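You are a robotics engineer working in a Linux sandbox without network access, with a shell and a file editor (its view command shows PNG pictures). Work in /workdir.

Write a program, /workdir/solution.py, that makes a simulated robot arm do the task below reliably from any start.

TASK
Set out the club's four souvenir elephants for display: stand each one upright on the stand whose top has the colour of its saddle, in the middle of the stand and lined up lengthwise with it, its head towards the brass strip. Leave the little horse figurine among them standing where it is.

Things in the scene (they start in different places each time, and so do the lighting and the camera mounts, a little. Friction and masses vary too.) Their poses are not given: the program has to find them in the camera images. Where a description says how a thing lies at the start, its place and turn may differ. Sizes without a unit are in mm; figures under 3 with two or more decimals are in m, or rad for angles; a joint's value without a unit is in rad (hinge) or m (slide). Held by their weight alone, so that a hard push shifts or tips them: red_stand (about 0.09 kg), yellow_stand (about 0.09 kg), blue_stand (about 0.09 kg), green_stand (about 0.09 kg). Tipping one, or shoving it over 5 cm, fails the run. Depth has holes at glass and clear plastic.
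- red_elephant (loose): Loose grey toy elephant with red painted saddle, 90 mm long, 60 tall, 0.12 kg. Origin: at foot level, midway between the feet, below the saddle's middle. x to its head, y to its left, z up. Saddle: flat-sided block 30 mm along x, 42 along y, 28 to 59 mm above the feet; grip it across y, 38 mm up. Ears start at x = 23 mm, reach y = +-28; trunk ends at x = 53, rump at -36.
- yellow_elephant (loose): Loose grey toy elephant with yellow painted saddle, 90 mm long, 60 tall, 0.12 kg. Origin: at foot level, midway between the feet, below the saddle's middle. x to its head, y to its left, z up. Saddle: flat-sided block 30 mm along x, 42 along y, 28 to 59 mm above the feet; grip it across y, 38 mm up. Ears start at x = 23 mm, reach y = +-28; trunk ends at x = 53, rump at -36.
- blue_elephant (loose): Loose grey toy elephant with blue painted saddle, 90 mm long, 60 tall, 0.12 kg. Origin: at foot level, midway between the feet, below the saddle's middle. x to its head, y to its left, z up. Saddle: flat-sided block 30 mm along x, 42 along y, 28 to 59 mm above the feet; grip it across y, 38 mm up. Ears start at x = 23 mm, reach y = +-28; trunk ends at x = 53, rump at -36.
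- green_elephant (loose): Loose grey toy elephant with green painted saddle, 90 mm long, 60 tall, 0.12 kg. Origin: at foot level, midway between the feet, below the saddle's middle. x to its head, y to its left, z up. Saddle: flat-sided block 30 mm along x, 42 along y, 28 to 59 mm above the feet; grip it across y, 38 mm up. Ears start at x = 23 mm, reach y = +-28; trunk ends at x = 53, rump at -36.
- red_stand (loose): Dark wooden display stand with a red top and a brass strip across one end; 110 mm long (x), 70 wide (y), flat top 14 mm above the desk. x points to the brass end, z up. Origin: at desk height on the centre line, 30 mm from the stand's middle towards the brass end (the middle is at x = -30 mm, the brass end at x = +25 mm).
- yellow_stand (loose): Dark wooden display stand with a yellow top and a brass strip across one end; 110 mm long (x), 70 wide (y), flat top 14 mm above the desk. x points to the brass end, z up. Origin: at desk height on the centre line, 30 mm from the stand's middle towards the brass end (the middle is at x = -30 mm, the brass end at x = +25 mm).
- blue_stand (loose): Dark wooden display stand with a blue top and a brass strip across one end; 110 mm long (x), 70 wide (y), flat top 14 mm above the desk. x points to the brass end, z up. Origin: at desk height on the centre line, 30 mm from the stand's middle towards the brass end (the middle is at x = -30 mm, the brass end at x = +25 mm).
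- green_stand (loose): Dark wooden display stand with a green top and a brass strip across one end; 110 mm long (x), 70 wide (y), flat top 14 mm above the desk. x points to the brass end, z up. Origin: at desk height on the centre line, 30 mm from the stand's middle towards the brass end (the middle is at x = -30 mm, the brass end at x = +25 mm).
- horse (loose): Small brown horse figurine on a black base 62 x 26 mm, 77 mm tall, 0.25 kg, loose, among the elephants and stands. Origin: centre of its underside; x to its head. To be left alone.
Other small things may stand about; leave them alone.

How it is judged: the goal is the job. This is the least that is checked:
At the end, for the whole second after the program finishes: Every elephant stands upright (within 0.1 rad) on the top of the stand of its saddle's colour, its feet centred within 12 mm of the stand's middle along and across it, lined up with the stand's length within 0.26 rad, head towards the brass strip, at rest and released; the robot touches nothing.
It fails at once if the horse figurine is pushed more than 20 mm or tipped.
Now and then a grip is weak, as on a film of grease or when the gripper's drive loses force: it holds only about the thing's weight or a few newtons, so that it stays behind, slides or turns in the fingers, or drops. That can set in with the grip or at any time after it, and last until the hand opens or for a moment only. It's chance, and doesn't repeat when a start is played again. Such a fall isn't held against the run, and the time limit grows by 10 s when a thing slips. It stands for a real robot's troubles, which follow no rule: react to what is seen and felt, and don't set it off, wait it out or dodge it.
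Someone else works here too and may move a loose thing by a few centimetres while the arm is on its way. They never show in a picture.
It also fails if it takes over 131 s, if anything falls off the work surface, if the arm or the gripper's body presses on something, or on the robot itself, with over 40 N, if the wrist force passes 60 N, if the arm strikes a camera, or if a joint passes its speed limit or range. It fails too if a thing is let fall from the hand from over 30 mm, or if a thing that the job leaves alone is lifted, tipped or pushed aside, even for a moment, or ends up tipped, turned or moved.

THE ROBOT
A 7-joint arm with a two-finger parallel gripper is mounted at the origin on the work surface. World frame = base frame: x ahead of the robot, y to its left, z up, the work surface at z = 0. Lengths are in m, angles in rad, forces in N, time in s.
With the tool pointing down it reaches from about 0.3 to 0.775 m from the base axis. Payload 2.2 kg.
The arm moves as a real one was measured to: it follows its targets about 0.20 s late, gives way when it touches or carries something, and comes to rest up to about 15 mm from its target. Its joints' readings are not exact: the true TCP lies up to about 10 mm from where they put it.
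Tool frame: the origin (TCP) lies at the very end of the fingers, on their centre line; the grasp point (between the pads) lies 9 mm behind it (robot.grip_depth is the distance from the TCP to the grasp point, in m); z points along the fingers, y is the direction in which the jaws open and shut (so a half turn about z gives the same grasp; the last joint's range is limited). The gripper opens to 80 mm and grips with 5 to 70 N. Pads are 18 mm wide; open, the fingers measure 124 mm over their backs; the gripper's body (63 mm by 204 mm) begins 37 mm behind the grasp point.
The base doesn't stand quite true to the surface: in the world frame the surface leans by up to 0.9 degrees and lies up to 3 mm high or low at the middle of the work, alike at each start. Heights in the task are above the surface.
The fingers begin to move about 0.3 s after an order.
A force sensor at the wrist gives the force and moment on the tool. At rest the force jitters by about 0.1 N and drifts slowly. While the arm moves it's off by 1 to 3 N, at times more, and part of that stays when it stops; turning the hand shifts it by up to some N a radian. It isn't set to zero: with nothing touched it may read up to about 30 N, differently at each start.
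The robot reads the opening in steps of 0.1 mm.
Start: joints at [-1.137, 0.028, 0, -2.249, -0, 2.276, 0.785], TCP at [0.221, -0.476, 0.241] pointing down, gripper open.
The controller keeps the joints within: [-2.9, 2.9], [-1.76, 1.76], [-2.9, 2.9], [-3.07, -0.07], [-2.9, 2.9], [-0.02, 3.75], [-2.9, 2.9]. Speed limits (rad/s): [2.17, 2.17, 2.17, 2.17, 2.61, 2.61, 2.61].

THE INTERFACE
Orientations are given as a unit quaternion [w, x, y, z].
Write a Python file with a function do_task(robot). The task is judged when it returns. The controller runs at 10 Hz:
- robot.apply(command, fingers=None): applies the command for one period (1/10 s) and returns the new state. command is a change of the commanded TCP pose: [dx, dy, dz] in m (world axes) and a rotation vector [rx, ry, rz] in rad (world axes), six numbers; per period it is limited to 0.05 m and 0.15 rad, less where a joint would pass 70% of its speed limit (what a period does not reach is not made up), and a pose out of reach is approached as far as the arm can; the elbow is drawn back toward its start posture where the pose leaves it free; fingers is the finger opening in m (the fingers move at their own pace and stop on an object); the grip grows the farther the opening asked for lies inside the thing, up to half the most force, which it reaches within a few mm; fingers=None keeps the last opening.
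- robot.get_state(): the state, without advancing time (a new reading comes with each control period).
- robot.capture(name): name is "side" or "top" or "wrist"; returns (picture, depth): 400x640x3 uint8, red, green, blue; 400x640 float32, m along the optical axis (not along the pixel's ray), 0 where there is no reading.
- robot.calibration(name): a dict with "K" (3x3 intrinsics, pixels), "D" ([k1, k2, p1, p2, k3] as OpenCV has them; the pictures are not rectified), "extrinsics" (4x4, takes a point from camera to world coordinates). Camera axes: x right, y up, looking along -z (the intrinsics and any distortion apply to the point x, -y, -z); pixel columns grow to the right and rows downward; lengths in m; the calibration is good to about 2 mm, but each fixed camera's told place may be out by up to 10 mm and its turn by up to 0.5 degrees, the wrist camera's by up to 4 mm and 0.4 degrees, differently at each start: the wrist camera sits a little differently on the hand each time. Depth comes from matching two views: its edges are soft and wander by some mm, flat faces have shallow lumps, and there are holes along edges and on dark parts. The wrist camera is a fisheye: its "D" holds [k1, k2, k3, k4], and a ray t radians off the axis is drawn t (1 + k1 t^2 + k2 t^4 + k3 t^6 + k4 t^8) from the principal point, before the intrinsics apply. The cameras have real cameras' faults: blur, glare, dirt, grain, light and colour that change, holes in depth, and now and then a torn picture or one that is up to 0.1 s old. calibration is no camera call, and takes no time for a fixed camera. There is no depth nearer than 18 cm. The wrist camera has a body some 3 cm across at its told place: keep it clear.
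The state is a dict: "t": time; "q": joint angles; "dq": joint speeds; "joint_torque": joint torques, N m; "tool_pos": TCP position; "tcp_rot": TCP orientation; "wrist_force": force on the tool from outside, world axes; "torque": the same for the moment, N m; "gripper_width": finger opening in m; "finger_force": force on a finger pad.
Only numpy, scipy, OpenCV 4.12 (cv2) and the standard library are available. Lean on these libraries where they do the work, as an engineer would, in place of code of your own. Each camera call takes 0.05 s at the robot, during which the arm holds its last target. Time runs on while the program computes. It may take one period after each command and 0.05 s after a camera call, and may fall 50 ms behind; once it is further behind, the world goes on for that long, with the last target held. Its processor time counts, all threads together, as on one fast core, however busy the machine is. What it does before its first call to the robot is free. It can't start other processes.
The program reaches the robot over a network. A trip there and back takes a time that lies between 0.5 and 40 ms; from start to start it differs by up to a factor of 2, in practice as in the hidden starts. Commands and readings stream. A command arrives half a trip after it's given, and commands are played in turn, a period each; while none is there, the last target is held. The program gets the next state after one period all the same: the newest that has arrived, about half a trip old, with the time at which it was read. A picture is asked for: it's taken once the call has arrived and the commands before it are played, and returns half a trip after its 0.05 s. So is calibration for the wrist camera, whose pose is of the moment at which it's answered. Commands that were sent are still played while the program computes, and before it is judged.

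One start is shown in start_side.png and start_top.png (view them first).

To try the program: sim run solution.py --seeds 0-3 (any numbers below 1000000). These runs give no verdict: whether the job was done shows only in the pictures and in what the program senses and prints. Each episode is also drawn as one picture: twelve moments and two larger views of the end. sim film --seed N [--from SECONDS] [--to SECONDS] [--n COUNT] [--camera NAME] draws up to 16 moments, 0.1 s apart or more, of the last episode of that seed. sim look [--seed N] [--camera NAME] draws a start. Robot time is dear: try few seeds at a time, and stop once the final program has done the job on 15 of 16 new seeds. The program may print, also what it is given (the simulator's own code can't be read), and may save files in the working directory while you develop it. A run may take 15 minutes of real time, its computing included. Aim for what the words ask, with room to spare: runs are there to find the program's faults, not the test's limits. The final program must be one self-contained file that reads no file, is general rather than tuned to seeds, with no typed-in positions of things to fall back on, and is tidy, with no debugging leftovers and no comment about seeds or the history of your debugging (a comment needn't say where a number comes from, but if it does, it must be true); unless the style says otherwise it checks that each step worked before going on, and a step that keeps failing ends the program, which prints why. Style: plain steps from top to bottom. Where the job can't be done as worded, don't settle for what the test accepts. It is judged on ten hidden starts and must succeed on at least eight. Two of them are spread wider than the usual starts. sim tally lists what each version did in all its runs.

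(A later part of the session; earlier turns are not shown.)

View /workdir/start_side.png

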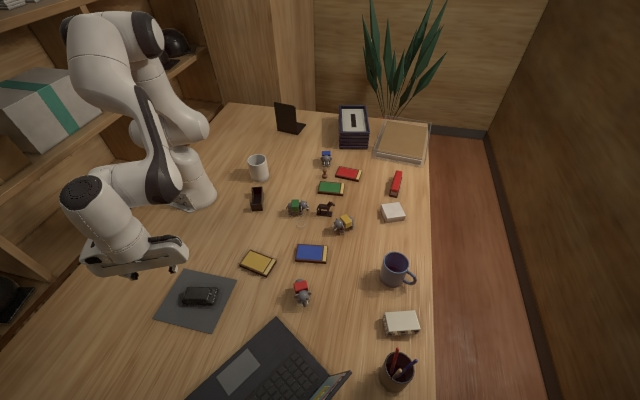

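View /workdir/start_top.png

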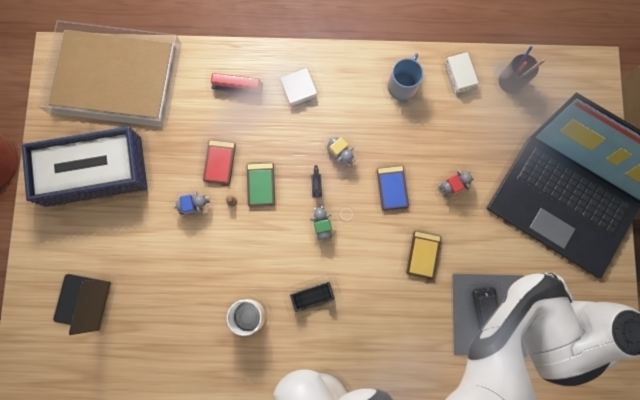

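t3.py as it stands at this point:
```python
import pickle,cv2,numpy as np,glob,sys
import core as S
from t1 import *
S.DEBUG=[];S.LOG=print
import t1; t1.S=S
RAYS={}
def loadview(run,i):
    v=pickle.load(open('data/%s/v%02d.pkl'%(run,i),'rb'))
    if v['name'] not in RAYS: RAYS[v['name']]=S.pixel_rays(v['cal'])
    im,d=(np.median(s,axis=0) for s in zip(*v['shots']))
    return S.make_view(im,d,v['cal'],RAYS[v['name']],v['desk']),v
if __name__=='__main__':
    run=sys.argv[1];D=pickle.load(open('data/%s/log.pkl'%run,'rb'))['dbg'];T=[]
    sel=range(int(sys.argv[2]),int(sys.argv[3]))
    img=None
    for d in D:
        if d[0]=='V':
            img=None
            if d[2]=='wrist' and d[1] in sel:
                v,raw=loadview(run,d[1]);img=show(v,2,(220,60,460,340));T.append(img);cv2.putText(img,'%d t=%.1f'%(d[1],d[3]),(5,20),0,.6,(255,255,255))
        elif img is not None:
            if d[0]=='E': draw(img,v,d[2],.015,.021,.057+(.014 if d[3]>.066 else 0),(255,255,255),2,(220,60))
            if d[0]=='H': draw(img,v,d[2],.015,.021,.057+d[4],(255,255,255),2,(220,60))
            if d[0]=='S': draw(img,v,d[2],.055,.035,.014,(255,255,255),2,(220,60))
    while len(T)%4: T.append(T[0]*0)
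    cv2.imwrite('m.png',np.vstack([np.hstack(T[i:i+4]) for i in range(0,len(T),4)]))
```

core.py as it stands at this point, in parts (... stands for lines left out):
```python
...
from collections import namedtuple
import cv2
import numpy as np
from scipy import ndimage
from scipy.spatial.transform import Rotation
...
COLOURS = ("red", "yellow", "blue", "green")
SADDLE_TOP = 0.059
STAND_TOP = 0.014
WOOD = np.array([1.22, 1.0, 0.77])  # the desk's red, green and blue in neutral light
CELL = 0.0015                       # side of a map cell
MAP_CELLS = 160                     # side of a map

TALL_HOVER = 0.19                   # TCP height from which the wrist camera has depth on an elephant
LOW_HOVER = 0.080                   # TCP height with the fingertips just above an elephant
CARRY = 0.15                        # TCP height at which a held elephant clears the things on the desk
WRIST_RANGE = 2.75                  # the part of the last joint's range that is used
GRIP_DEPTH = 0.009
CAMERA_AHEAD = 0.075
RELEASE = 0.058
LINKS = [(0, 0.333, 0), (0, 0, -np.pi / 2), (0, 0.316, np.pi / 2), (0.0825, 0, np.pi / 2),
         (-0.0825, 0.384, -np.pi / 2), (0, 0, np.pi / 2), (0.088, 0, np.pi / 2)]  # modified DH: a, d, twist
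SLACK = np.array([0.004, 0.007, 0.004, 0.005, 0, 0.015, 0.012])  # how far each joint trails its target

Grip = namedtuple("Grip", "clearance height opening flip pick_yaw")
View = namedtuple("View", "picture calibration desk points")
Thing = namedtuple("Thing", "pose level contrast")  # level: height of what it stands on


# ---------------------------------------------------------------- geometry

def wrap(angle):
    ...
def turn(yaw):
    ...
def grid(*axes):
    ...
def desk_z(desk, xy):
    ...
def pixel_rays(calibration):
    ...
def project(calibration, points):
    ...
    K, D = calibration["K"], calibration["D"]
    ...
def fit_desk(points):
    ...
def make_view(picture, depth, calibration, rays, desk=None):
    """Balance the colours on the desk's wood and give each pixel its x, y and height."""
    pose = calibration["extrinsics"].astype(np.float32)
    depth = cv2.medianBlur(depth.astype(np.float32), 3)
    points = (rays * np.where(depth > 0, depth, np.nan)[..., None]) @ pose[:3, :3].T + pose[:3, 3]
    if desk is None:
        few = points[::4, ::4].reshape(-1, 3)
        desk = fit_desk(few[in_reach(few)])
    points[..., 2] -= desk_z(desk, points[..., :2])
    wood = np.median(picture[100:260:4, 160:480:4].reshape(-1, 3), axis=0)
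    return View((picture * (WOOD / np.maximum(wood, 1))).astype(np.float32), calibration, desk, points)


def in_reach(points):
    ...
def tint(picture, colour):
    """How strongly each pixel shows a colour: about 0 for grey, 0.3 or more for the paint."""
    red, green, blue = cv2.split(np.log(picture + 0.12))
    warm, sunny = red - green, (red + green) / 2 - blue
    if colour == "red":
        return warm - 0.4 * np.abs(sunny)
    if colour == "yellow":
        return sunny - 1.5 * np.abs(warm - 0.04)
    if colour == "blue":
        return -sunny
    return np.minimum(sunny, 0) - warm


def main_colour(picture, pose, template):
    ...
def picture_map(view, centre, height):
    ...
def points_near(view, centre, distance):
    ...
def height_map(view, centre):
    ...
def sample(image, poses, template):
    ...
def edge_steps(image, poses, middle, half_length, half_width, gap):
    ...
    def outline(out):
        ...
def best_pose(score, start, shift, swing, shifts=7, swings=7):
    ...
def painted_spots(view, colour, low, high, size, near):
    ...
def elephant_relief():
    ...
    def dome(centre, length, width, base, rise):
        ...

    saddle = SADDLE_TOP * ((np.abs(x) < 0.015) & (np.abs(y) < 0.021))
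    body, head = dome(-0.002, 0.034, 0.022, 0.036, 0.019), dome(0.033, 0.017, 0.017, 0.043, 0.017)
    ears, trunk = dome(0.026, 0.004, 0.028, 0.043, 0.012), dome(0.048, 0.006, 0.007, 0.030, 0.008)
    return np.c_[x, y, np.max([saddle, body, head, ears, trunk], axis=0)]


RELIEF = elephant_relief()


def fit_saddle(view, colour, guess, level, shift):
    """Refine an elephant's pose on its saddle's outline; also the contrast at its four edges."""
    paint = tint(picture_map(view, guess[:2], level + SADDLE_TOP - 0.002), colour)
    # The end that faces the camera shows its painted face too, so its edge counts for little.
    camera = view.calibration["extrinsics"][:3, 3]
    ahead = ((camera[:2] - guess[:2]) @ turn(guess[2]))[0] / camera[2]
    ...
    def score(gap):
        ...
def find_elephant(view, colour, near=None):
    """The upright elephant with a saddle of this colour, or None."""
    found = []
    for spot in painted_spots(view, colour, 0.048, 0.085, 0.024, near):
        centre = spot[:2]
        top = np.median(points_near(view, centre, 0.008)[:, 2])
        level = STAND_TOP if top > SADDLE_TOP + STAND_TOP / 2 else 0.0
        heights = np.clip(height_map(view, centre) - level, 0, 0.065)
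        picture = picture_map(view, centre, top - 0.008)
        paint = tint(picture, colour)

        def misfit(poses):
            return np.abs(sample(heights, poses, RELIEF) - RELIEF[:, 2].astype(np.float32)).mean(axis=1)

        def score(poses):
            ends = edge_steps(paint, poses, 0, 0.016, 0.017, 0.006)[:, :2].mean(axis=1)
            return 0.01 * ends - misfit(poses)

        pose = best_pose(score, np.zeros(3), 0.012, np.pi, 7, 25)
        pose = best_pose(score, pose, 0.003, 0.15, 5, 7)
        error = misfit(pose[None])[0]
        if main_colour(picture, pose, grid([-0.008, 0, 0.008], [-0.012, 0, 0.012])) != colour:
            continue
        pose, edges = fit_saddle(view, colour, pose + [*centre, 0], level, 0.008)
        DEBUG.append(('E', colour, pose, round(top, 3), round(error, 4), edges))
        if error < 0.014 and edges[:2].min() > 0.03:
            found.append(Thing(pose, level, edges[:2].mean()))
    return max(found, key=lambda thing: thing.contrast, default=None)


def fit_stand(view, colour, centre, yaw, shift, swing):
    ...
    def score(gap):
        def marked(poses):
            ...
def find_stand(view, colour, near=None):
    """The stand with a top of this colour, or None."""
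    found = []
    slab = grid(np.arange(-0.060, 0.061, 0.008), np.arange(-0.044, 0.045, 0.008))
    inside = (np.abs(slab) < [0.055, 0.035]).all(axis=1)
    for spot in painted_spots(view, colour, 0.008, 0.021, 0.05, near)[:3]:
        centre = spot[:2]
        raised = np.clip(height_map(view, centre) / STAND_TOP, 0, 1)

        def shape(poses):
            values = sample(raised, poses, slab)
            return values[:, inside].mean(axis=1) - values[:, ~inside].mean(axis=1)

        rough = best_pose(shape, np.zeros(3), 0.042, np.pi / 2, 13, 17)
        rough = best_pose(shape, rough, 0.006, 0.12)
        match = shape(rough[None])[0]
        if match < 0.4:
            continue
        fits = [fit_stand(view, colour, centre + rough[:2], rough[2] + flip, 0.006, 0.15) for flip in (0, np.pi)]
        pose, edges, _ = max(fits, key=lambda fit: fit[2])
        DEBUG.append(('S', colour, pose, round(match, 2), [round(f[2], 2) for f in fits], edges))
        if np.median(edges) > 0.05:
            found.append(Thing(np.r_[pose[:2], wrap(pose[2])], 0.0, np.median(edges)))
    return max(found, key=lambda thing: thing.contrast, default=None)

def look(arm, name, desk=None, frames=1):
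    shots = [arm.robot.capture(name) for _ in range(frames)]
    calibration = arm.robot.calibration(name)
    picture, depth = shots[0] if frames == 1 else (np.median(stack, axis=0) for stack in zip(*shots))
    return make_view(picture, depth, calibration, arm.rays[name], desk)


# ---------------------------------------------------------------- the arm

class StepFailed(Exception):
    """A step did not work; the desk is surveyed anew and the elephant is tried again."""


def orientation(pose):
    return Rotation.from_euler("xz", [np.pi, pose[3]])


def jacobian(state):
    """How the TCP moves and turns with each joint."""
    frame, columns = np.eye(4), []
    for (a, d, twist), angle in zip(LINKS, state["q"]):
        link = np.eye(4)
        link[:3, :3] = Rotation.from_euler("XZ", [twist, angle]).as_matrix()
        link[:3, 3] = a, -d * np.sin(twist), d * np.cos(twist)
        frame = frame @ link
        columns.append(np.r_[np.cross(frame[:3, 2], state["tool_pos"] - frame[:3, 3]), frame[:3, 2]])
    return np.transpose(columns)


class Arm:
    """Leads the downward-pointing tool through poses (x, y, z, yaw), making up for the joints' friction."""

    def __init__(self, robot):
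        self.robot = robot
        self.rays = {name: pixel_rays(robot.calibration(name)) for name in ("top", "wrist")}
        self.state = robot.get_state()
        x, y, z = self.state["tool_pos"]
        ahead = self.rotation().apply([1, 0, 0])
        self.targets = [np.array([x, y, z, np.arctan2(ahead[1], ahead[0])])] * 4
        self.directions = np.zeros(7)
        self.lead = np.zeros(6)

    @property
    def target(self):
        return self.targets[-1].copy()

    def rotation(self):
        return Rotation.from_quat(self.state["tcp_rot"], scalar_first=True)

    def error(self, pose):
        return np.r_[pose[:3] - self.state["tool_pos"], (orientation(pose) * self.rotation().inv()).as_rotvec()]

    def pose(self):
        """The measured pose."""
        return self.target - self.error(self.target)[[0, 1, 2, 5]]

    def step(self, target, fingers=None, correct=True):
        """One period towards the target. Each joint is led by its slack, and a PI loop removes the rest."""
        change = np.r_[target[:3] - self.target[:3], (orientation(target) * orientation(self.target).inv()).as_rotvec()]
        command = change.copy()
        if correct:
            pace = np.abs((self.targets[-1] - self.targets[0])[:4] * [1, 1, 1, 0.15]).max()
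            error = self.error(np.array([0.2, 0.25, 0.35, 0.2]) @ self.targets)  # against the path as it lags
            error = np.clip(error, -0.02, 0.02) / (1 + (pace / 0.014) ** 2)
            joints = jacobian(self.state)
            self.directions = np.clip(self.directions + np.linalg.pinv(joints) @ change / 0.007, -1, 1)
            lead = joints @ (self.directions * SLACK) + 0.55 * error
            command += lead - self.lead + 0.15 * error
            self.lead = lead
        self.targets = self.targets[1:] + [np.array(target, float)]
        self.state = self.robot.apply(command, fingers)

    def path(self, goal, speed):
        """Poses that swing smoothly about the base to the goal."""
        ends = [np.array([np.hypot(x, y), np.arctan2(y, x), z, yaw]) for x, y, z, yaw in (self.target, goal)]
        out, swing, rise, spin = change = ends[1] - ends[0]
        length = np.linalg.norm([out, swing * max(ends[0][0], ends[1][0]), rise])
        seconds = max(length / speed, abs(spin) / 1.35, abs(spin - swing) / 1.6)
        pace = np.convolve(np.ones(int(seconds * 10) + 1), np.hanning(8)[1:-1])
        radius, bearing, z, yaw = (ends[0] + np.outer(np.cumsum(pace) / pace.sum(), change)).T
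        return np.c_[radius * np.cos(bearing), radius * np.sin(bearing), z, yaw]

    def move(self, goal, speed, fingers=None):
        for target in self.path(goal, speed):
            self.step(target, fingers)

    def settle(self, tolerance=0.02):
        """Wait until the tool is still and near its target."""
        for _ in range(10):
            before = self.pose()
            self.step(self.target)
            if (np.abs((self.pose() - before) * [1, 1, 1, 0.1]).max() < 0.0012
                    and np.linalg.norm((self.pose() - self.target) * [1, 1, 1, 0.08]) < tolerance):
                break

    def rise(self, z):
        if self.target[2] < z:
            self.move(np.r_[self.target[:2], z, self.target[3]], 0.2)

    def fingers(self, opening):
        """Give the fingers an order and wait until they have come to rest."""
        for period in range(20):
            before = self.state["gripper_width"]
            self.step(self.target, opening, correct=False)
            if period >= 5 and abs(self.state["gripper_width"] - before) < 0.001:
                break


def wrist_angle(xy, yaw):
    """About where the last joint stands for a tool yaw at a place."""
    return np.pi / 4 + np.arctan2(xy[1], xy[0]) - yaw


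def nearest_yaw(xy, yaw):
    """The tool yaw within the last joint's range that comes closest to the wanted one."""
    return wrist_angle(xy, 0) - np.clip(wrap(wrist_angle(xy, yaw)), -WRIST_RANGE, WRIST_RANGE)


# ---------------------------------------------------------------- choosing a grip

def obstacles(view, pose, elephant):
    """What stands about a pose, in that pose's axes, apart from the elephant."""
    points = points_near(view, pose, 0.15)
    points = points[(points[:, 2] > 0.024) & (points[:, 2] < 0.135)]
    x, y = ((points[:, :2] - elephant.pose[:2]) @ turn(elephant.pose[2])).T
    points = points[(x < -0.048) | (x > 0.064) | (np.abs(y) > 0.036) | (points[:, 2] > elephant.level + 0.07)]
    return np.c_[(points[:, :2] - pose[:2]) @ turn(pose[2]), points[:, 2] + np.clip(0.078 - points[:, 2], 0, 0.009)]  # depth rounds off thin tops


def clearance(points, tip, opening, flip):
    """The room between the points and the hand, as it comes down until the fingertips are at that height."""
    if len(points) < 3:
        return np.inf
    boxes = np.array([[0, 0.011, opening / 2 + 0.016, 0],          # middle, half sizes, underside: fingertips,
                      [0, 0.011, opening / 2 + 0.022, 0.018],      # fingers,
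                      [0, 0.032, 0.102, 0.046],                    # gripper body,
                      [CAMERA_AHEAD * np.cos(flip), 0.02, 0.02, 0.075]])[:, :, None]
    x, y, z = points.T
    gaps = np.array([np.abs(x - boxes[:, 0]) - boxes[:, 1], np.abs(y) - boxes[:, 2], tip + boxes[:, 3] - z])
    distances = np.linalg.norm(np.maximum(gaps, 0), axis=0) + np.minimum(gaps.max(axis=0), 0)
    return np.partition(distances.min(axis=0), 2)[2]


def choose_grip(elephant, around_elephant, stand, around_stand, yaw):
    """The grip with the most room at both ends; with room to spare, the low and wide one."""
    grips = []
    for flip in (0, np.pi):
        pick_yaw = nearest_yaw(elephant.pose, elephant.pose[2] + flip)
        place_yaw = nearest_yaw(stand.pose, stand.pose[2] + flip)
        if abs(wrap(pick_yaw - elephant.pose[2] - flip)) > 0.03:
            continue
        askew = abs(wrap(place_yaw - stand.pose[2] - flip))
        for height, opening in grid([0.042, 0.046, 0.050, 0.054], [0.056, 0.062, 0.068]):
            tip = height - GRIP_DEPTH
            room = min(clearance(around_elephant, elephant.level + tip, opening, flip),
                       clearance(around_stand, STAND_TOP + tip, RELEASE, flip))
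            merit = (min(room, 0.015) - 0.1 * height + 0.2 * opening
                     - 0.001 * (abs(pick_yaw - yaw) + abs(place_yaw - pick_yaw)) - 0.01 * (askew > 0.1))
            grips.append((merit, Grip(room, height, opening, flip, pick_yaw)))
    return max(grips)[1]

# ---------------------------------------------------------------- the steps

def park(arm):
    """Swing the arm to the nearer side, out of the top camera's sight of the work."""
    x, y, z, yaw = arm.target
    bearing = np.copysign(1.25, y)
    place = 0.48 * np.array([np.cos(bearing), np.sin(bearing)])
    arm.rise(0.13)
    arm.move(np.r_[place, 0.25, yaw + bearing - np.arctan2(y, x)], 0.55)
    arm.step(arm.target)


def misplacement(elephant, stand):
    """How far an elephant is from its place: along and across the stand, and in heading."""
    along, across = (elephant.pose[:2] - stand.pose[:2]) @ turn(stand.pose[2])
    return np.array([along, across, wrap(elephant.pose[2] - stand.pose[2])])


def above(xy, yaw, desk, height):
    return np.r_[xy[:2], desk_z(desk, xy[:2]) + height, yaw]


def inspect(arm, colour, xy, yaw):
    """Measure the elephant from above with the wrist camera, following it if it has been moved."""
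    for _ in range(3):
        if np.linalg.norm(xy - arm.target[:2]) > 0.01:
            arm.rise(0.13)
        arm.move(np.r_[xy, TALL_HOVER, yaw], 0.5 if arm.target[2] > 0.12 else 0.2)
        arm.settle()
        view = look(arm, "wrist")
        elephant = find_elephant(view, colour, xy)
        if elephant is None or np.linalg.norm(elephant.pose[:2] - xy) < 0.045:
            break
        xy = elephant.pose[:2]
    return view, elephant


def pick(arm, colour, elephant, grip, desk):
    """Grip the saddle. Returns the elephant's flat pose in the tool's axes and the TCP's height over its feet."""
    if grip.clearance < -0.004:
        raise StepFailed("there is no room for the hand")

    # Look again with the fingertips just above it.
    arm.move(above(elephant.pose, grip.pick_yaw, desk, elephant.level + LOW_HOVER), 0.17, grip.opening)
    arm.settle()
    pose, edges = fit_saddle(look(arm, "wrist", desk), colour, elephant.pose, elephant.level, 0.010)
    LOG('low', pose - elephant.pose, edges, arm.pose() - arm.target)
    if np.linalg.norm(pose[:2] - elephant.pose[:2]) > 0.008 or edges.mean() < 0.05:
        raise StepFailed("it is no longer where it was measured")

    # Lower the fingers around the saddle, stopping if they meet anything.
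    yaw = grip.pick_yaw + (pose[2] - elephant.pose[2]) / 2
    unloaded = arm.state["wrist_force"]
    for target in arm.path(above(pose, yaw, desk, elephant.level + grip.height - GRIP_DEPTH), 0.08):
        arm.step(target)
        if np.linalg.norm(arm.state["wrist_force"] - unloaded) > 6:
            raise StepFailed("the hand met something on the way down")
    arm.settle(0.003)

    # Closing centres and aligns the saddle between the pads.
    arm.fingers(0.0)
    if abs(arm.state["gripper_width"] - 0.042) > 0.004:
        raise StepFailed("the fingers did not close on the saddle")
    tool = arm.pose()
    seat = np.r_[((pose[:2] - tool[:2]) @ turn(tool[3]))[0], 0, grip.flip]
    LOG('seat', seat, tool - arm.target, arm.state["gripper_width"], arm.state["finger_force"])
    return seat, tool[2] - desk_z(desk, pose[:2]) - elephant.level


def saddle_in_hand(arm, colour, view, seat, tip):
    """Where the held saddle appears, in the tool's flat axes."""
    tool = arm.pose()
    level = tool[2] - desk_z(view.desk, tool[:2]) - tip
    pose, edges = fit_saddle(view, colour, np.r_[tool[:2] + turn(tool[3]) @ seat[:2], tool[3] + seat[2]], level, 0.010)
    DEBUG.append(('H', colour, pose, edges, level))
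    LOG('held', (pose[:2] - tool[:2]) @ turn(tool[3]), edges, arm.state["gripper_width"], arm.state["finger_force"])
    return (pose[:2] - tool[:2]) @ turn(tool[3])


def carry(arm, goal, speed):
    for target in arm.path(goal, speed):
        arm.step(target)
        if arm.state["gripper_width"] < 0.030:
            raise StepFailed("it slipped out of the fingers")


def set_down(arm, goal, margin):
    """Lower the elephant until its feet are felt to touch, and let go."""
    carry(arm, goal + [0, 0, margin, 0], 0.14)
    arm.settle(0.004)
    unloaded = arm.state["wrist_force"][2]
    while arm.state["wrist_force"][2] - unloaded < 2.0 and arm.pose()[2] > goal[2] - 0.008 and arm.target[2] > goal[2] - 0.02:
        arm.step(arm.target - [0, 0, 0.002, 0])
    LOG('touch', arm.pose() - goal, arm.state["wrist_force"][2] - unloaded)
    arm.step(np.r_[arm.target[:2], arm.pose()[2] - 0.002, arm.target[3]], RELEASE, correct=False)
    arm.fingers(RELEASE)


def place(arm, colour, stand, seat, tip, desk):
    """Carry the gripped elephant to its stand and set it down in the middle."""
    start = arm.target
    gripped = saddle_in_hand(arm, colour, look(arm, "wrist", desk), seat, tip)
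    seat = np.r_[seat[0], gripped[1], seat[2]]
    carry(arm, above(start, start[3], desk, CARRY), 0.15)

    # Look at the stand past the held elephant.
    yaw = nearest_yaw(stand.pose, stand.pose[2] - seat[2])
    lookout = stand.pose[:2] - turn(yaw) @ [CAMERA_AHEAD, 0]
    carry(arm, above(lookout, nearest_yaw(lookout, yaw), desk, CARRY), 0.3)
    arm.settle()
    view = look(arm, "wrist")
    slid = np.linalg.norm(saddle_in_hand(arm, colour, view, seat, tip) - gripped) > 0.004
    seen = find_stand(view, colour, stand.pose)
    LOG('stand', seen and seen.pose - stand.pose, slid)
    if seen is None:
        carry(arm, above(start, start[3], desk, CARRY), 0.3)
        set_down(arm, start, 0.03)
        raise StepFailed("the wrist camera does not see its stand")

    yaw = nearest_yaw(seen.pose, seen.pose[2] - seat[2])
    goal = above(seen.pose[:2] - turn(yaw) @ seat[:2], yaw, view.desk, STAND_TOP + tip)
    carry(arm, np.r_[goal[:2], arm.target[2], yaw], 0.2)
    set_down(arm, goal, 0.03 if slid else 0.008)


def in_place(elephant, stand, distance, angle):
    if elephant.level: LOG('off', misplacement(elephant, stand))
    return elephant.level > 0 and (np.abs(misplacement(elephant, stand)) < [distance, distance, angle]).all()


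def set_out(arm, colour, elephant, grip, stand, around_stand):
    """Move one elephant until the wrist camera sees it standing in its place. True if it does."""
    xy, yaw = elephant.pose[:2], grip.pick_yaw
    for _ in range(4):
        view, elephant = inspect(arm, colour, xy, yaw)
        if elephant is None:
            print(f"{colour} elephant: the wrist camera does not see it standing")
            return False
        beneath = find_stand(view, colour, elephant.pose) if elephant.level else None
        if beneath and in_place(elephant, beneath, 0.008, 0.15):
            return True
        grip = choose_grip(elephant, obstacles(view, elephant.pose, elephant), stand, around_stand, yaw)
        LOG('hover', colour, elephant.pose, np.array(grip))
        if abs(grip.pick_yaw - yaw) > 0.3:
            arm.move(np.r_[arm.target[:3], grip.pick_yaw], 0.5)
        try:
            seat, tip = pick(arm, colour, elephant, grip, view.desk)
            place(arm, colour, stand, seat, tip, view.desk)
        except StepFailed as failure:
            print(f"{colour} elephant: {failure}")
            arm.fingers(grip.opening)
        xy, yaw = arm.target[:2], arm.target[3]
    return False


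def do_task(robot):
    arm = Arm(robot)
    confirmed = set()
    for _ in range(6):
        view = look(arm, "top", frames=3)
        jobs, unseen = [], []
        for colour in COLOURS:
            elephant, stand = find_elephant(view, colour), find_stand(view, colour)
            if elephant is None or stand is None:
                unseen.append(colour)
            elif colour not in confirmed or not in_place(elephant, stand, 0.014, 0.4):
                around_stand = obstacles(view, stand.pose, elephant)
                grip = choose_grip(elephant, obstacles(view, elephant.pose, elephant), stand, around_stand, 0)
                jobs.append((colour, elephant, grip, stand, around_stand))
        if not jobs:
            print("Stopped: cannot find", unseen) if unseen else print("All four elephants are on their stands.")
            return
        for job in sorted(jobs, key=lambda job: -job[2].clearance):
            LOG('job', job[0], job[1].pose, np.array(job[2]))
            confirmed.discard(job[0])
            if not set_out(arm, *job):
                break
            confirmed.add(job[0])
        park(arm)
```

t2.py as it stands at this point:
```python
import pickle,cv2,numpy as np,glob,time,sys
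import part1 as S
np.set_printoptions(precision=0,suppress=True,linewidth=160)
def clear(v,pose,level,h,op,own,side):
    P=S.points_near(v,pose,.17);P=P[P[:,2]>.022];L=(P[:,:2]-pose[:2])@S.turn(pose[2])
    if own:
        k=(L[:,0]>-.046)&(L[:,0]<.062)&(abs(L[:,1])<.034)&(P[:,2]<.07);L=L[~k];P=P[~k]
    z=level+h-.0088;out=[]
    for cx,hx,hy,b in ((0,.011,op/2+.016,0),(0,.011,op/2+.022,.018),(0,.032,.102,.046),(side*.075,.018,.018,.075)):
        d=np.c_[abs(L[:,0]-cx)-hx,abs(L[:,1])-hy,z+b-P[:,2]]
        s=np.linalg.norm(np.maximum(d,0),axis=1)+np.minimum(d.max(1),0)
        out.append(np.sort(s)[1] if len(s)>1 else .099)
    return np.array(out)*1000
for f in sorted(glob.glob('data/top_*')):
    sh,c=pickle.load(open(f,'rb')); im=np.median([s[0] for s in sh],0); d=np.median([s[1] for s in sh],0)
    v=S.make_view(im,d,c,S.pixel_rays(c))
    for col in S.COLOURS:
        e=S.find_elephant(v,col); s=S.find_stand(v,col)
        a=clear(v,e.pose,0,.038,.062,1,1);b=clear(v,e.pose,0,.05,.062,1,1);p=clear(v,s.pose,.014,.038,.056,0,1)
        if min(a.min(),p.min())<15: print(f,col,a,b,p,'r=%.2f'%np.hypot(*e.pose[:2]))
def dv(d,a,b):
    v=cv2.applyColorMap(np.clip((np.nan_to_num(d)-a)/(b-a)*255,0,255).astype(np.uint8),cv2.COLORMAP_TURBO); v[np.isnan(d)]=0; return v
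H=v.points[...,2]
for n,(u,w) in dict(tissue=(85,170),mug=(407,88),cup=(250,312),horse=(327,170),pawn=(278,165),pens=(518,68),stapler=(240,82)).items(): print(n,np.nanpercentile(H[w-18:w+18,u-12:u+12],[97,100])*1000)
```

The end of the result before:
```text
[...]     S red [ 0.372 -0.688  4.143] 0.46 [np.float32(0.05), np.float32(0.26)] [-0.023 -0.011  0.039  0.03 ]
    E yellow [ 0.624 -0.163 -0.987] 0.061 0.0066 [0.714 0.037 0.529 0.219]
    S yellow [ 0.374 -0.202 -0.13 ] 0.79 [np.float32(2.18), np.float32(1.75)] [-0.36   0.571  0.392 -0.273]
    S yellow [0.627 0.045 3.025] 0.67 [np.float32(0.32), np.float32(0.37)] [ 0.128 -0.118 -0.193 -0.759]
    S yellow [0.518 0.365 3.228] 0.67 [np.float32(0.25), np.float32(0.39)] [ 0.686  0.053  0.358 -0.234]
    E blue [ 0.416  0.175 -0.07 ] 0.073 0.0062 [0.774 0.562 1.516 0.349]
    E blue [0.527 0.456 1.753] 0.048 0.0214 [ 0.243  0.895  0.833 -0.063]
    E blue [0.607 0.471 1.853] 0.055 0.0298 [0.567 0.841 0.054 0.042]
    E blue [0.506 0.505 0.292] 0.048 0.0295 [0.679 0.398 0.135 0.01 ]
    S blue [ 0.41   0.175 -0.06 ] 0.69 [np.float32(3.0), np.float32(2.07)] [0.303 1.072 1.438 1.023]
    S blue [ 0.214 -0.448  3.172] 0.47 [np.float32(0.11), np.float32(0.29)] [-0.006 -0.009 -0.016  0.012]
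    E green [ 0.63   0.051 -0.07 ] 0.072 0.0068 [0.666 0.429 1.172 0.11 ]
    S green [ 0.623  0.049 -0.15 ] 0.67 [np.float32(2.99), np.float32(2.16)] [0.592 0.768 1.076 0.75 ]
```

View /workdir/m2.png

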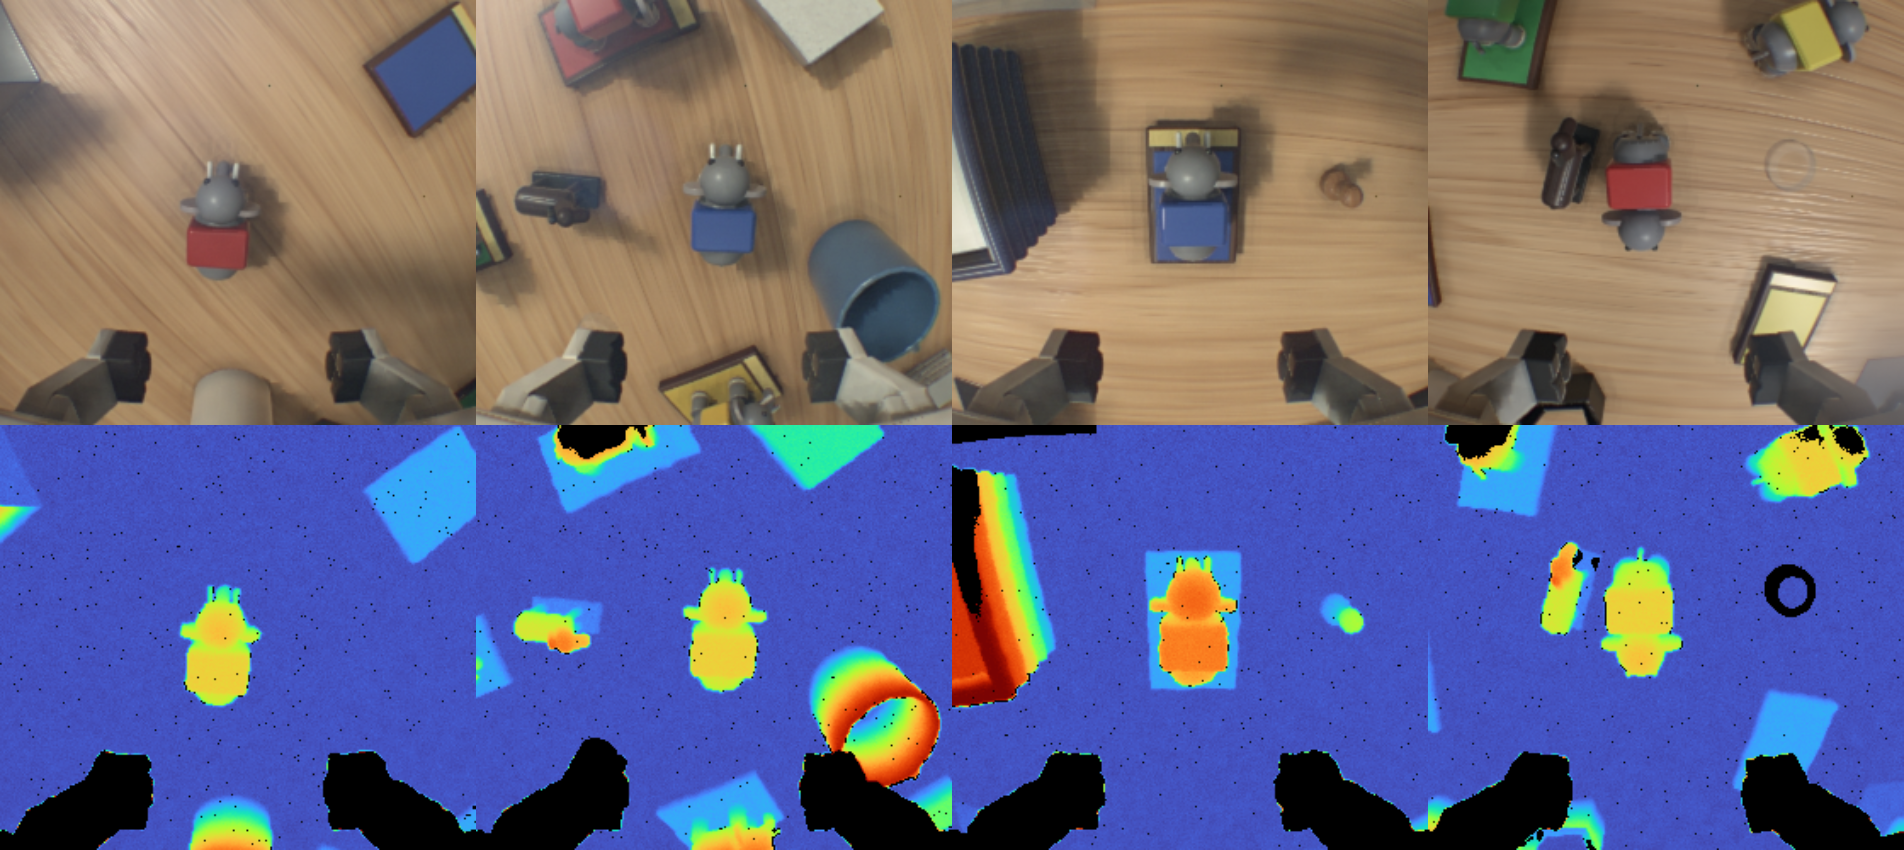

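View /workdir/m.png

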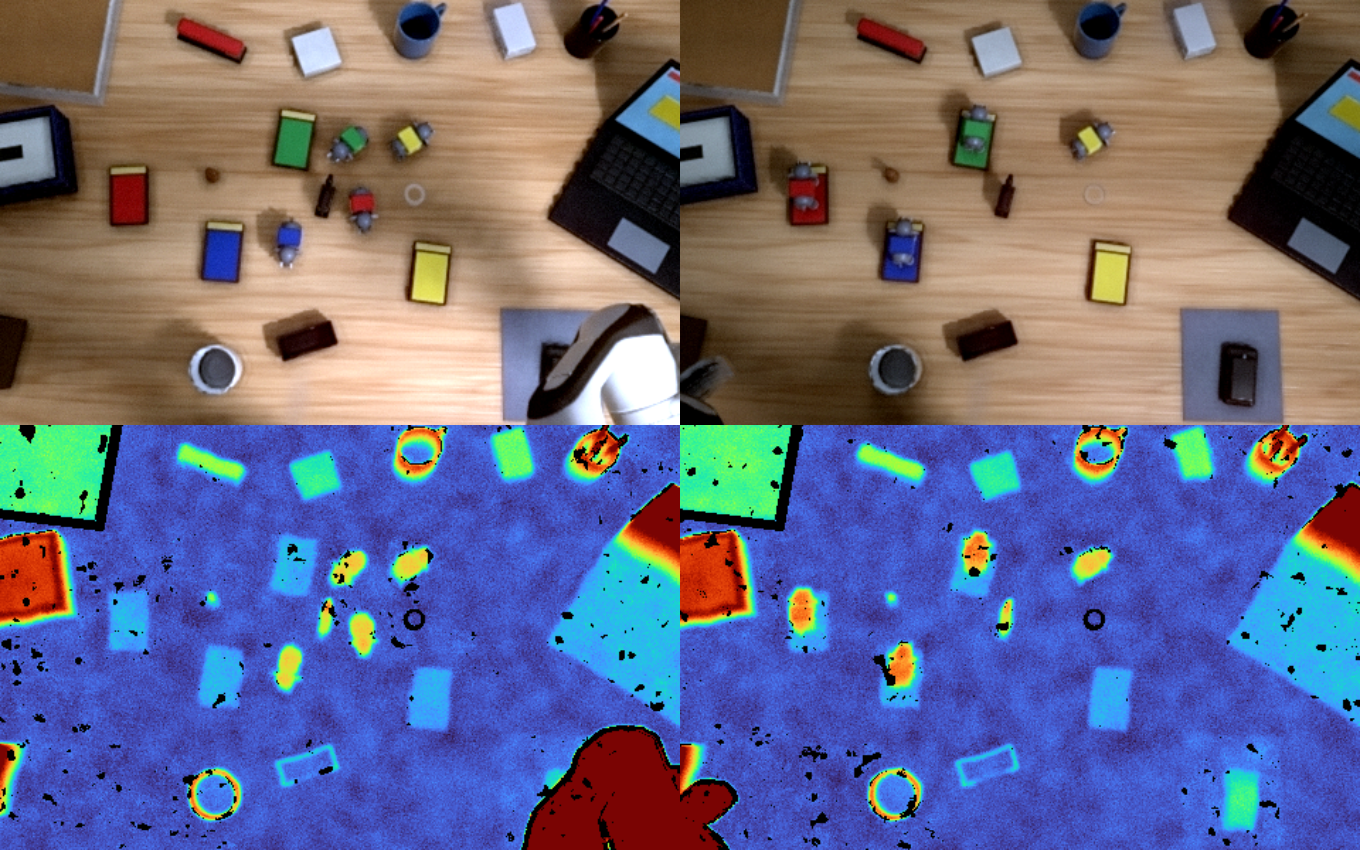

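```bash
cd /workdir; python3 - <<'E'
s=open('core.py').read()
s=s.replace('''    wood = np.median(picture''','''    # Depth is stray along the outlines of the arm and of large holes.
    blank = cv2.erode((~(points[..., 2] < 0.14)).astype(np.uint8), np.ones((11, 11), np.uint8))
    points[cv2.dilate(blank, np.ones((17, 17), np.uint8)) > 0] = np.nan
    wood = np.median(picture''')
s=s.replace("np.log(picture + 0.12))\n    warm","np.log(picture + 0.3))\n    warm")
s=s.replace("if error < 0.014 and edges[:2].min() > 0.03:","if error < 0.011 and edges[:2].mean() > 0.04:")
s=s.replace("if np.median(edges) > 0.05:","if main_colour(picture_map(view, pose[:2], STAND_TOP), pose * [0, 0, 1], PANEL_CORNERS) == colour and np.median(edges) > 0.03:")
s=s.replace("RELIEF = elephant_relief()\n","RELIEF = elephant_relief()\nPANEL_CORNERS = grid([-0.046, -0.038, -0.030, 0.032], [-0.024, 0.024])\n")
s=s[:s.index("# ---------------------------------------------------------------- the arm")]
for a,b in (('TALL_HOVER = 0.19 ','TALL_HOVER = 0.21 '),('LOW_HOVER = 0.080','LOW_HOVER = 0.090'),('CARRY = 0.15 ','CARRY = 0.155'),('"clearance height opening flip pick_yaw"','"clearance height opening lean flip yaw"')):
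    assert a in s; s=s.replace(a,b)
s+='''# ---------------------------------------------------------------- the arm

class StepFailed(Exception):
    """A step did not work; the hand opens and the elephant is looked for again."""


def orientation(pose):
    return Rotation.from_euler("xyz", [np.pi, pose[4], pose[3]])


def tcp(pose):
    return pose[:3] + orientation(pose).apply([0, 0, GRIP_DEPTH])


def jacobian(state):
    """How the TCP moves and turns with each joint."""
    frame, columns = np.eye(4), []
    for (a, d, twist), angle in zip(LINKS, state["q"]):
        link = np.eye(4)
        link[:3, :3] = Rotation.from_euler("XZ", [twist, angle]).as_matrix()
        link[:3, 3] = a, -d * np.sin(twist), d * np.cos(twist)
        frame = frame @ link
        columns.append(np.r_[np.cross(frame[:3, 2], state["tool_pos"] - frame[:3, 3]), frame[:3, 2]])
    return np.transpose(columns)


class Arm:
    """Leads the hand through poses (x, y, z, yaw, lean), making up for the joints' friction.

    x, y and z are the grasp point's. The wrist camera is on the side that yaw points to,
    and a positive lean tips the hand that way, about the jaws' axis.
    """

    def __init__(self, robot):
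        self.robot = robot
        self.rays = {name: pixel_rays(robot.calibration(name)) for name in ("top", "wrist")}
        self.state = robot.get_state()
        self.targets = [np.zeros(5)]
        self.targets = [self.pose()] * 4
        self.directions = np.zeros(7)
        self.lead = np.zeros(6)
        self.side_bias = 0.0  # how far to the left the wrist camera sees what is midway between the pads

    @property
    def target(self):
        return self.targets[-1].copy()

    def rotation(self):
        return Rotation.from_quat(self.state["tcp_rot"], scalar_first=True)

    def pose(self):
        """The measured pose."""
        _, lean, yaw = self.rotation().as_euler("xyz")
        point = self.state["tool_pos"] - self.rotation().apply([0, 0, GRIP_DEPTH])
        return np.r_[point, self.target[3] + wrap(yaw - self.target[3]), lean]

    def step(self, target, fingers=None, correct=True):
        """One period towards the target. Each joint is led by its slack, and a PI loop removes the rest."""
        change = np.r_[tcp(target) - tcp(self.target), (orientation(target) * orientation(self.target).inv()).as_rotvec()]
        command = change.copy()
        if correct:
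            due = np.array([0.2, 0.25, 0.35, 0.2]) @ self.targets  # the path, as the arm lags behind it
            error = np.r_[tcp(due) - self.state["tool_pos"], (orientation(due) * self.rotation().inv()).as_rotvec()]
            pace = np.abs((self.targets[-1] - self.targets[0]) * LEVERS).max()
            error = np.clip(error, -0.02, 0.02) / (1 + (pace / 0.014) ** 2)
            joints = jacobian(self.state)
            self.directions = np.clip(self.directions + np.linalg.pinv(joints) @ change / 0.007, -1, 1)
            lead = joints @ (self.directions * SLACK) + 0.55 * error
            command += lead - self.lead + 0.15 * error
            self.lead = lead
        self.targets = self.targets[1:] + [np.array(target, float)]
        self.state = self.robot.apply(command, fingers)

    def path(self, goal, speed):
        """Poses that swing smoothly about the base to the goal."""
        start, end = (np.r_[np.hypot(*pose[:2]), np.arctan2(pose[1], pose[0]), pose[2:]] for pose in (self.target, goal))
        out, swing, rise, spin, tip = end - start
        length = np.linalg.norm([out, swing * max(start[0], end[0]), rise])
        seconds = max(length / speed, abs(spin) / 1.35, abs(spin - swing) / 1.6, abs(tip) / 0.5)
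        pace = np.convolve(np.ones(int(seconds * 10) + 1), np.hanning(8)[1:-1])
        polar = start + np.outer(np.cumsum(pace) / pace.sum(), end - start)
        return np.c_[polar[:, 0] * np.cos(polar[:, 1]), polar[:, 0] * np.sin(polar[:, 1]), polar[:, 2:]]

    def move(self, goal, speed, fingers=None):
        for target in self.path(goal, speed):
            self.step(target, fingers)

    def settle(self, tolerance=0.02):
        """Wait until the hand is still and near its target."""
        for _ in range(10):
            before = self.pose()
            self.step(self.target)
            if (np.abs((self.pose() - before) * LEVERS).max() < 0.0013
                    and np.linalg.norm((self.pose() - self.target) * LEVERS) < tolerance):
                break

    def rise(self, z):
        if self.target[2] < z:
            self.move(np.r_[self.target[:2], z, self.target[3:]], 0.2)

    def fingers(self, opening):
        """Give the fingers an order and wait until they have come to rest."""
        for period in range(20):
            before = self.state["gripper_width"]
            self.step(self.target, opening, correct=False)
            if period >= 5 and abs(self.state["gripper_width"] - before) < 0.001:
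                break


def wrist_angle(xy, yaw):
    """About where the last joint stands for a hand yaw at a place."""
    return np.pi / 4 + np.arctan2(xy[1], xy[0]) - yaw


def nearest_yaw(xy, yaw):
    """The hand yaw within the last joint's range that comes closest to the wanted one."""
    return wrist_angle(xy, 0) - np.clip(wrap(wrist_angle(xy, yaw)), -WRIST_RANGE, WRIST_RANGE)


# ---------------------------------------------------------------- choosing a grip

def obstacles(view, pose, elephant):
    """The tops of what stands about a pose, in that pose's axes, apart from the elephant."""
    points = points_near(view, pose, 0.16)
    points = points[points[:, 2] > 0.024]
    x, y = ((points[:, :2] - elephant.pose[:2]) @ turn(elephant.pose[2])).T
    points = points[(x < -0.048) | (x > 0.064) | (np.abs(y) > 0.036) | (points[:, 2] > elephant.level + 0.07)]
    points = points[np.argsort(-points[:, 2])]
    points = points[np.unique(np.rint(points[:, :2] / 0.003) @ [1, 1000], return_index=True)[1]]
    # Depth rounds off thin tops, such as the horse's head.
    return np.c_[(points[:, :2] - pose[:2]) @ turn(pose[2]), points[:, 2] + np.clip(0.080 - points[:, 2], 0, 0.008)]


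def hand_ribs(opening, lean, flip):
    """The hand's underside as bars along the jaws' axis: x, height over the grasp point and half length."""
    fingers = [(x, z, opening / 2 + back) for x in (-0.006, 0.006)
               for z, back in ((-0.009, 0.011), (0.001, 0.016), (0.012, 0.022))]
    body = [(x, 0.037, 0.102) for x in np.linspace(-0.028, 0.028, 7)]
    sides = [(x, z, 0.102) for x in (-0.028, 0.028) for z in (0.06, 0.085)]
    camera = [(CAMERA_AHEAD + x, 0.067, 0.02) for x in (-0.015, 0, 0.015)]
    ribs = np.array(fingers + body + sides + camera)
    return np.c_[ribs[:, :2] @ turn(lean) * [np.cos(flip), 1], ribs[:, 2]]


def clearance(points, ribs, height):
    """The room between the points and the hand, as the grasp point comes down to that height."""
    points = points[(np.abs(points[:, 1]) < 0.13) & (points[:, 2] > height - 0.04)]
    if len(points) < 2:
        return 0.03
    x, y, z = points.T[:, :, None]
    gaps = np.array([np.abs(x - ribs[:, 0]) - 0.004, np.abs(y) - ribs[:, 2], height + ribs[:, 1] - z])
    distances = np.linalg.norm(np.maximum(gaps, 0), axis=0) + np.minimum(gaps.max(axis=0), 0)
    return min(np.partition(distances.min(axis=1), 1)[1], 0.03)


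def within_reach(xy, yaw, lean):
    return 0.27 < np.linalg.norm(xy[:2] + turn(yaw) @ [0.22 * np.sin(lean), 0]) < 0.77


def choose_grip(elephant, around_elephant, stand, around_stand, present_yaw):
    """The grip with the most room at both ends; with room to spare, the low, wide and upright one."""
    grips = []
    for lean, flip in grid([0, 0.17, -0.17, 0.34, -0.34], [0, np.pi]):
        yaw, last_yaw = (nearest_yaw(thing.pose, thing.pose[2] + flip) for thing in (elephant, stand))
        if abs(wrap(yaw - elephant.pose[2] - flip)) > 0.03:
            continue
        if lean and (max(grips)[1].clearance > 0.012
                     or not (within_reach(elephant.pose, yaw, lean) and within_reach(stand.pose, last_yaw, lean))):
            continue
        askew = abs(wrap(last_yaw - stand.pose[2] - flip)) > 0.1  # then it takes a second grip to line it up
        for height in (0.042, 0.046, 0.050, 0.054):
            at_stand = clearance(around_stand, hand_ribs(RELEASE, lean, flip), STAND_TOP + height)
            for opening in (0.056, 0.062, 0.068):
                room = min(at_stand, clearance(around_elephant, hand_ribs(opening, lean, flip), elephant.level + height))
                merit = (min(room, 0.015) - 0.1 * height + 0.2 * opening - 0.008 * abs(lean) - 0.008 * askew
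                         - 0.0007 * (abs(yaw - present_yaw) + abs(last_yaw - yaw)))
                grips.append((merit, Grip(room, height, opening, lean, flip, yaw)))
    return max(grips)[1]


# ---------------------------------------------------------------- the steps

def park(arm):
    """Swing the arm to the nearer side, out of the top camera's sight of the work."""
    x, y, _, yaw, _ = arm.target
    bearing = np.copysign(1.25, y)
    arm.rise(CARRY)
    arm.move(np.r_[turn(bearing) @ [0.48, 0], 0.26, yaw + bearing - np.arctan2(y, x), 0], 0.5)
    arm.step(arm.target)


def misplacement(elephant, stand):
    """How far an elephant is from its place: along and across the stand, and in heading."""
    along, across = (elephant.pose[:2] - stand.pose[:2]) @ turn(stand.pose[2])
    return np.array([along, across, wrap(elephant.pose[2] - stand.pose[2])])


def above(xy, desk, height, yaw, lean):
    return np.r_[xy[:2], desk_z(desk, xy[:2]) + height, yaw, lean]


def inspect(arm, colour, xy, yaw):
    """Measure the elephant from above with the wrist camera, following it if it has been moved."""
    for _ in range(3):
        if np.linalg.norm(xy - arm.target[:2]) > 0.01 or arm.target[4]:
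            arm.rise(0.13)
        arm.move(np.r_[xy, TALL_HOVER, yaw, 0], 0.5 if arm.target[2] > 0.12 else 0.25)
        arm.settle()
        view = look(arm, "wrist")
        elephant = find_elephant(view, colour, xy)
        if elephant is None or np.linalg.norm(elephant.pose[:2] - xy) < 0.045:
            break
        xy = elephant.pose[:2]
    return view, elephant


def reach_down(arm, goal):
    """Lower the open fingers, stopping if the hand meets anything."""
    unloaded = arm.state["wrist_force"]
    for target in arm.path(goal, 0.08):
        arm.step(target)
        if np.linalg.norm(arm.state["wrist_force"] - unloaded) > 5:
            raise StepFailed("the hand met something on the way down")
    arm.settle(0.003)


def pick(arm, colour, elephant, grip, desk):
    """Grip the saddle. Returns the elephant's flat pose in the hand's axes and the grip's height over its feet."""
    if grip.clearance < -0.002:
        raise StepFailed("there is no room for the hand")

    # Look again with the fingertips just above it.
    beside = turn(grip.yaw) @ [0, -arm.side_bias]
    arm.move(above(elephant.pose[:2] + beside, desk, elephant.level + LOW_HOVER, grip.yaw, grip.lean), 0.18, grip.opening)
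    arm.settle(0.02 if grip.clearance > 0.012 else 0.003)
    pose, edges = fit_saddle(look(arm, "wrist", desk), colour, elephant.pose, elephant.level, 0.010)
    LOG('low', pose - elephant.pose, edges, arm.pose() - arm.target)
    if np.linalg.norm(pose[:2] - elephant.pose[:2]) > 0.008 or edges.mean() < 0.05:
        raise StepFailed("it is no longer where it was measured")

    # Closing centres and aligns the saddle between the pads.
    yaw = grip.yaw + (pose[2] - elephant.pose[2]) / 2
    reach_down(arm, above(pose[:2] + beside, desk, elephant.level + grip.height, yaw, grip.lean))
    arm.fingers(0.0)
    if abs(arm.state["gripper_width"] - 0.042) > 0.004:
        raise StepFailed("the fingers did not close on the saddle")
    hand = arm.pose()
    seat = np.r_[((pose[:2] - hand[:2]) @ turn(hand[3]))[0], arm.side_bias, grip.flip]
    LOG('seat', seat, hand - arm.target, arm.state["gripper_width"], arm.state["finger_force"])
    return seat, hand[2] - desk_z(desk, pose[:2]) - elephant.level


def saddle_in_hand(arm, colour, view, seat, height):
    """Where the held saddle appears, in the hand's flat axes."""
    hand = arm.pose()
    level = hand[2] - desk_z(view.desk, hand[:2]) - height
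    pose, edges = fit_saddle(view, colour, np.r_[hand[:2] + turn(hand[3]) @ seat[:2], hand[3] + seat[2]], level, 0.010)
    DEBUG.append(('H', colour, pose, edges, level))
    LOG('held', (pose[:2] - hand[:2]) @ turn(hand[3]), edges, arm.state["gripper_width"], arm.state["finger_force"])
    return (pose[:2] - hand[:2]) @ turn(hand[3])


def carry(arm, goal, speed):
    for target in arm.path(goal, speed):
        arm.step(target)
        if arm.state["gripper_width"] < 0.030:
            raise StepFailed("it slipped out of the fingers")


def set_down(arm, goal, margin):
    """Lower the elephant until its feet are felt to touch, and let go."""
    carry(arm, goal + [0, 0, margin, 0, 0], 0.14)
    arm.settle(0.004)
    unloaded = arm.state["wrist_force"][2]
    while arm.state["wrist_force"][2] - unloaded < 2.0 and arm.pose()[2] > goal[2] - 0.008 and arm.target[2] > goal[2] - 0.02:
        arm.step(arm.target - [0, 0, 0.002, 0, 0])
    LOG('touch', arm.pose() - goal, arm.state["wrist_force"][2] - unloaded)
    arm.step(np.r_[arm.target[:2], arm.pose()[2] - 0.002, arm.target[3:]], RELEASE, correct=False)
    arm.fingers(RELEASE)


def place(arm, colour, stand, seat, height, desk):
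    """Carry the gripped elephant to its stand and set it down in the middle."""
    start = arm.target
    lean = start[4]
    gripped = saddle_in_hand(arm, colour, look(arm, "wrist", desk), seat, height)
    arm.side_bias = np.clip(gripped[1], -0.005, 0.005)
    carry(arm, above(start, desk, CARRY, start[3], lean), 0.15)

    # Look at the stand past the held elephant.
    yaw = nearest_yaw(stand.pose, stand.pose[2] - seat[2])
    lookout = stand.pose[:2] - turn(yaw) @ [CAMERA_AHEAD + 0.1 * abs(lean), 0]
    carry(arm, above(lookout, desk, CARRY, nearest_yaw(lookout, yaw), lean), 0.3)
    arm.settle()
    view = look(arm, "wrist")
    slid = np.linalg.norm(saddle_in_hand(arm, colour, view, seat, height) - gripped) > 0.004
    seen = find_stand(view, colour, stand.pose)
    LOG('stand', seen and seen.pose - stand.pose, slid)
    if seen is None:
        carry(arm, above(start, desk, CARRY, start[3], lean), 0.3)
        set_down(arm, start, 0.03)
        raise StepFailed("the wrist camera does not see its stand")

    yaw = nearest_yaw(seen.pose, seen.pose[2] - seat[2])
    goal = above(seen.pose[:2] - turn(yaw) @ [seat[0], arm.side_bias], view.desk, STAND_TOP + height, yaw, lean)
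    carry(arm, np.r_[goal[:2], arm.target[2], yaw, lean], 0.2)
    set_down(arm, goal, 0.03 if slid else 0.008)


def in_place(elephant, stand, distance, angle):
    if elephant.level: LOG('off', misplacement(elephant, stand))
    return elephant.level > 0 and (np.abs(misplacement(elephant, stand)) < [distance, distance, angle]).all()


def set_out(arm, colour, elephant, grip, stand, around_stand):
    """Move one elephant until the wrist camera sees it standing in its place. True if it does."""
    xy, yaw = elephant.pose[:2], grip.yaw
    for _ in range(4):
        view, elephant = inspect(arm, colour, xy, yaw)
        if elephant is None:
            print(f"{colour} elephant: the wrist camera does not see it standing")
            return False
        beneath = find_stand(view, colour, elephant.pose) if elephant.level else None
        if beneath and in_place(elephant, beneath, 0.008, 0.15):
            return True
        grip = choose_grip(elephant, obstacles(view, elephant.pose, elephant), stand, around_stand, yaw)
        LOG('hover', colour, elephant.pose, np.array(grip))
        if abs(grip.yaw - yaw) > 0.3:
            arm.move(np.r_[arm.target[:3], grip.yaw, 0], 0.5)
        try:
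            seat, height = pick(arm, colour, elephant, grip, view.desk)
            place(arm, colour, stand, seat, height, view.desk)
        except StepFailed as failure:
            print(f"{colour} elephant: {failure}")
            arm.fingers(grip.opening)
        xy, yaw = arm.target[:2], arm.target[3]
    return False


'''
old=open('core.py').read()
s+=old[old.index("def do_task"):]
s=s.replace("SLACK = ","LEVERS = np.array([1, 1, 1, 0.1, 0.1])  # lengths that weigh a pose's angles against its place\nSLACK = ")
open('core.py','w').write(s)
E
cat > t5.py <<'E'
from t3 import *
import time
for f in sorted(glob.glob('data/top_*')):
    sh,c=pickle.load(open(f,'rb')); im=np.median([s[0] for s in sh],0); d=np.median([s[1] for s in sh],0)
    v=S.make_view(im,d,c,S.pixel_rays(c));print(f)
    for col in S.COLOURS:
        S.DEBUG.clear();t=time.process_time()
        e=S.find_elephant(v,col); s=S.find_stand(v,col);t1=time.process_time()
        if not(e and s): print('  MISSING',col,S.DEBUG);continue
        g=S.choose_grip(e,S.obstacles(v,e.pose,e),s,S.obstacles(v,s.pose,e),0)
        E=sorted([(round(float(d[5][:2].mean()),2),round(float(d[4]),4)) for d in S.DEBUG if d[0]=='E' and d[4]<.0125])[::-1]
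        print('  ',col,np.array(g)*[1000,1000,1000,1,1,1],'%.2f %.2f'%(t1-t,time.process_time()-t1),E,[round(float(np.median(d[5])),2) for d in S.DEBUG if d[0]=='S'])
E
OMP_NUM_THREADS=1 python3 t5.py
```

```text
data/top_14ac32.pkl
Traceback (most recent call last):
  File "/workdir/t5.py", line 10, in <module>
    g=S.choose_grip(e,S.obstacles(v,e.pose,e),s,S.obstacles(v,s.pose,e),0)
      ^^^^^^^^^^^^^
AttributeError: module 'part1' has no attribute 'choose_grip'
```

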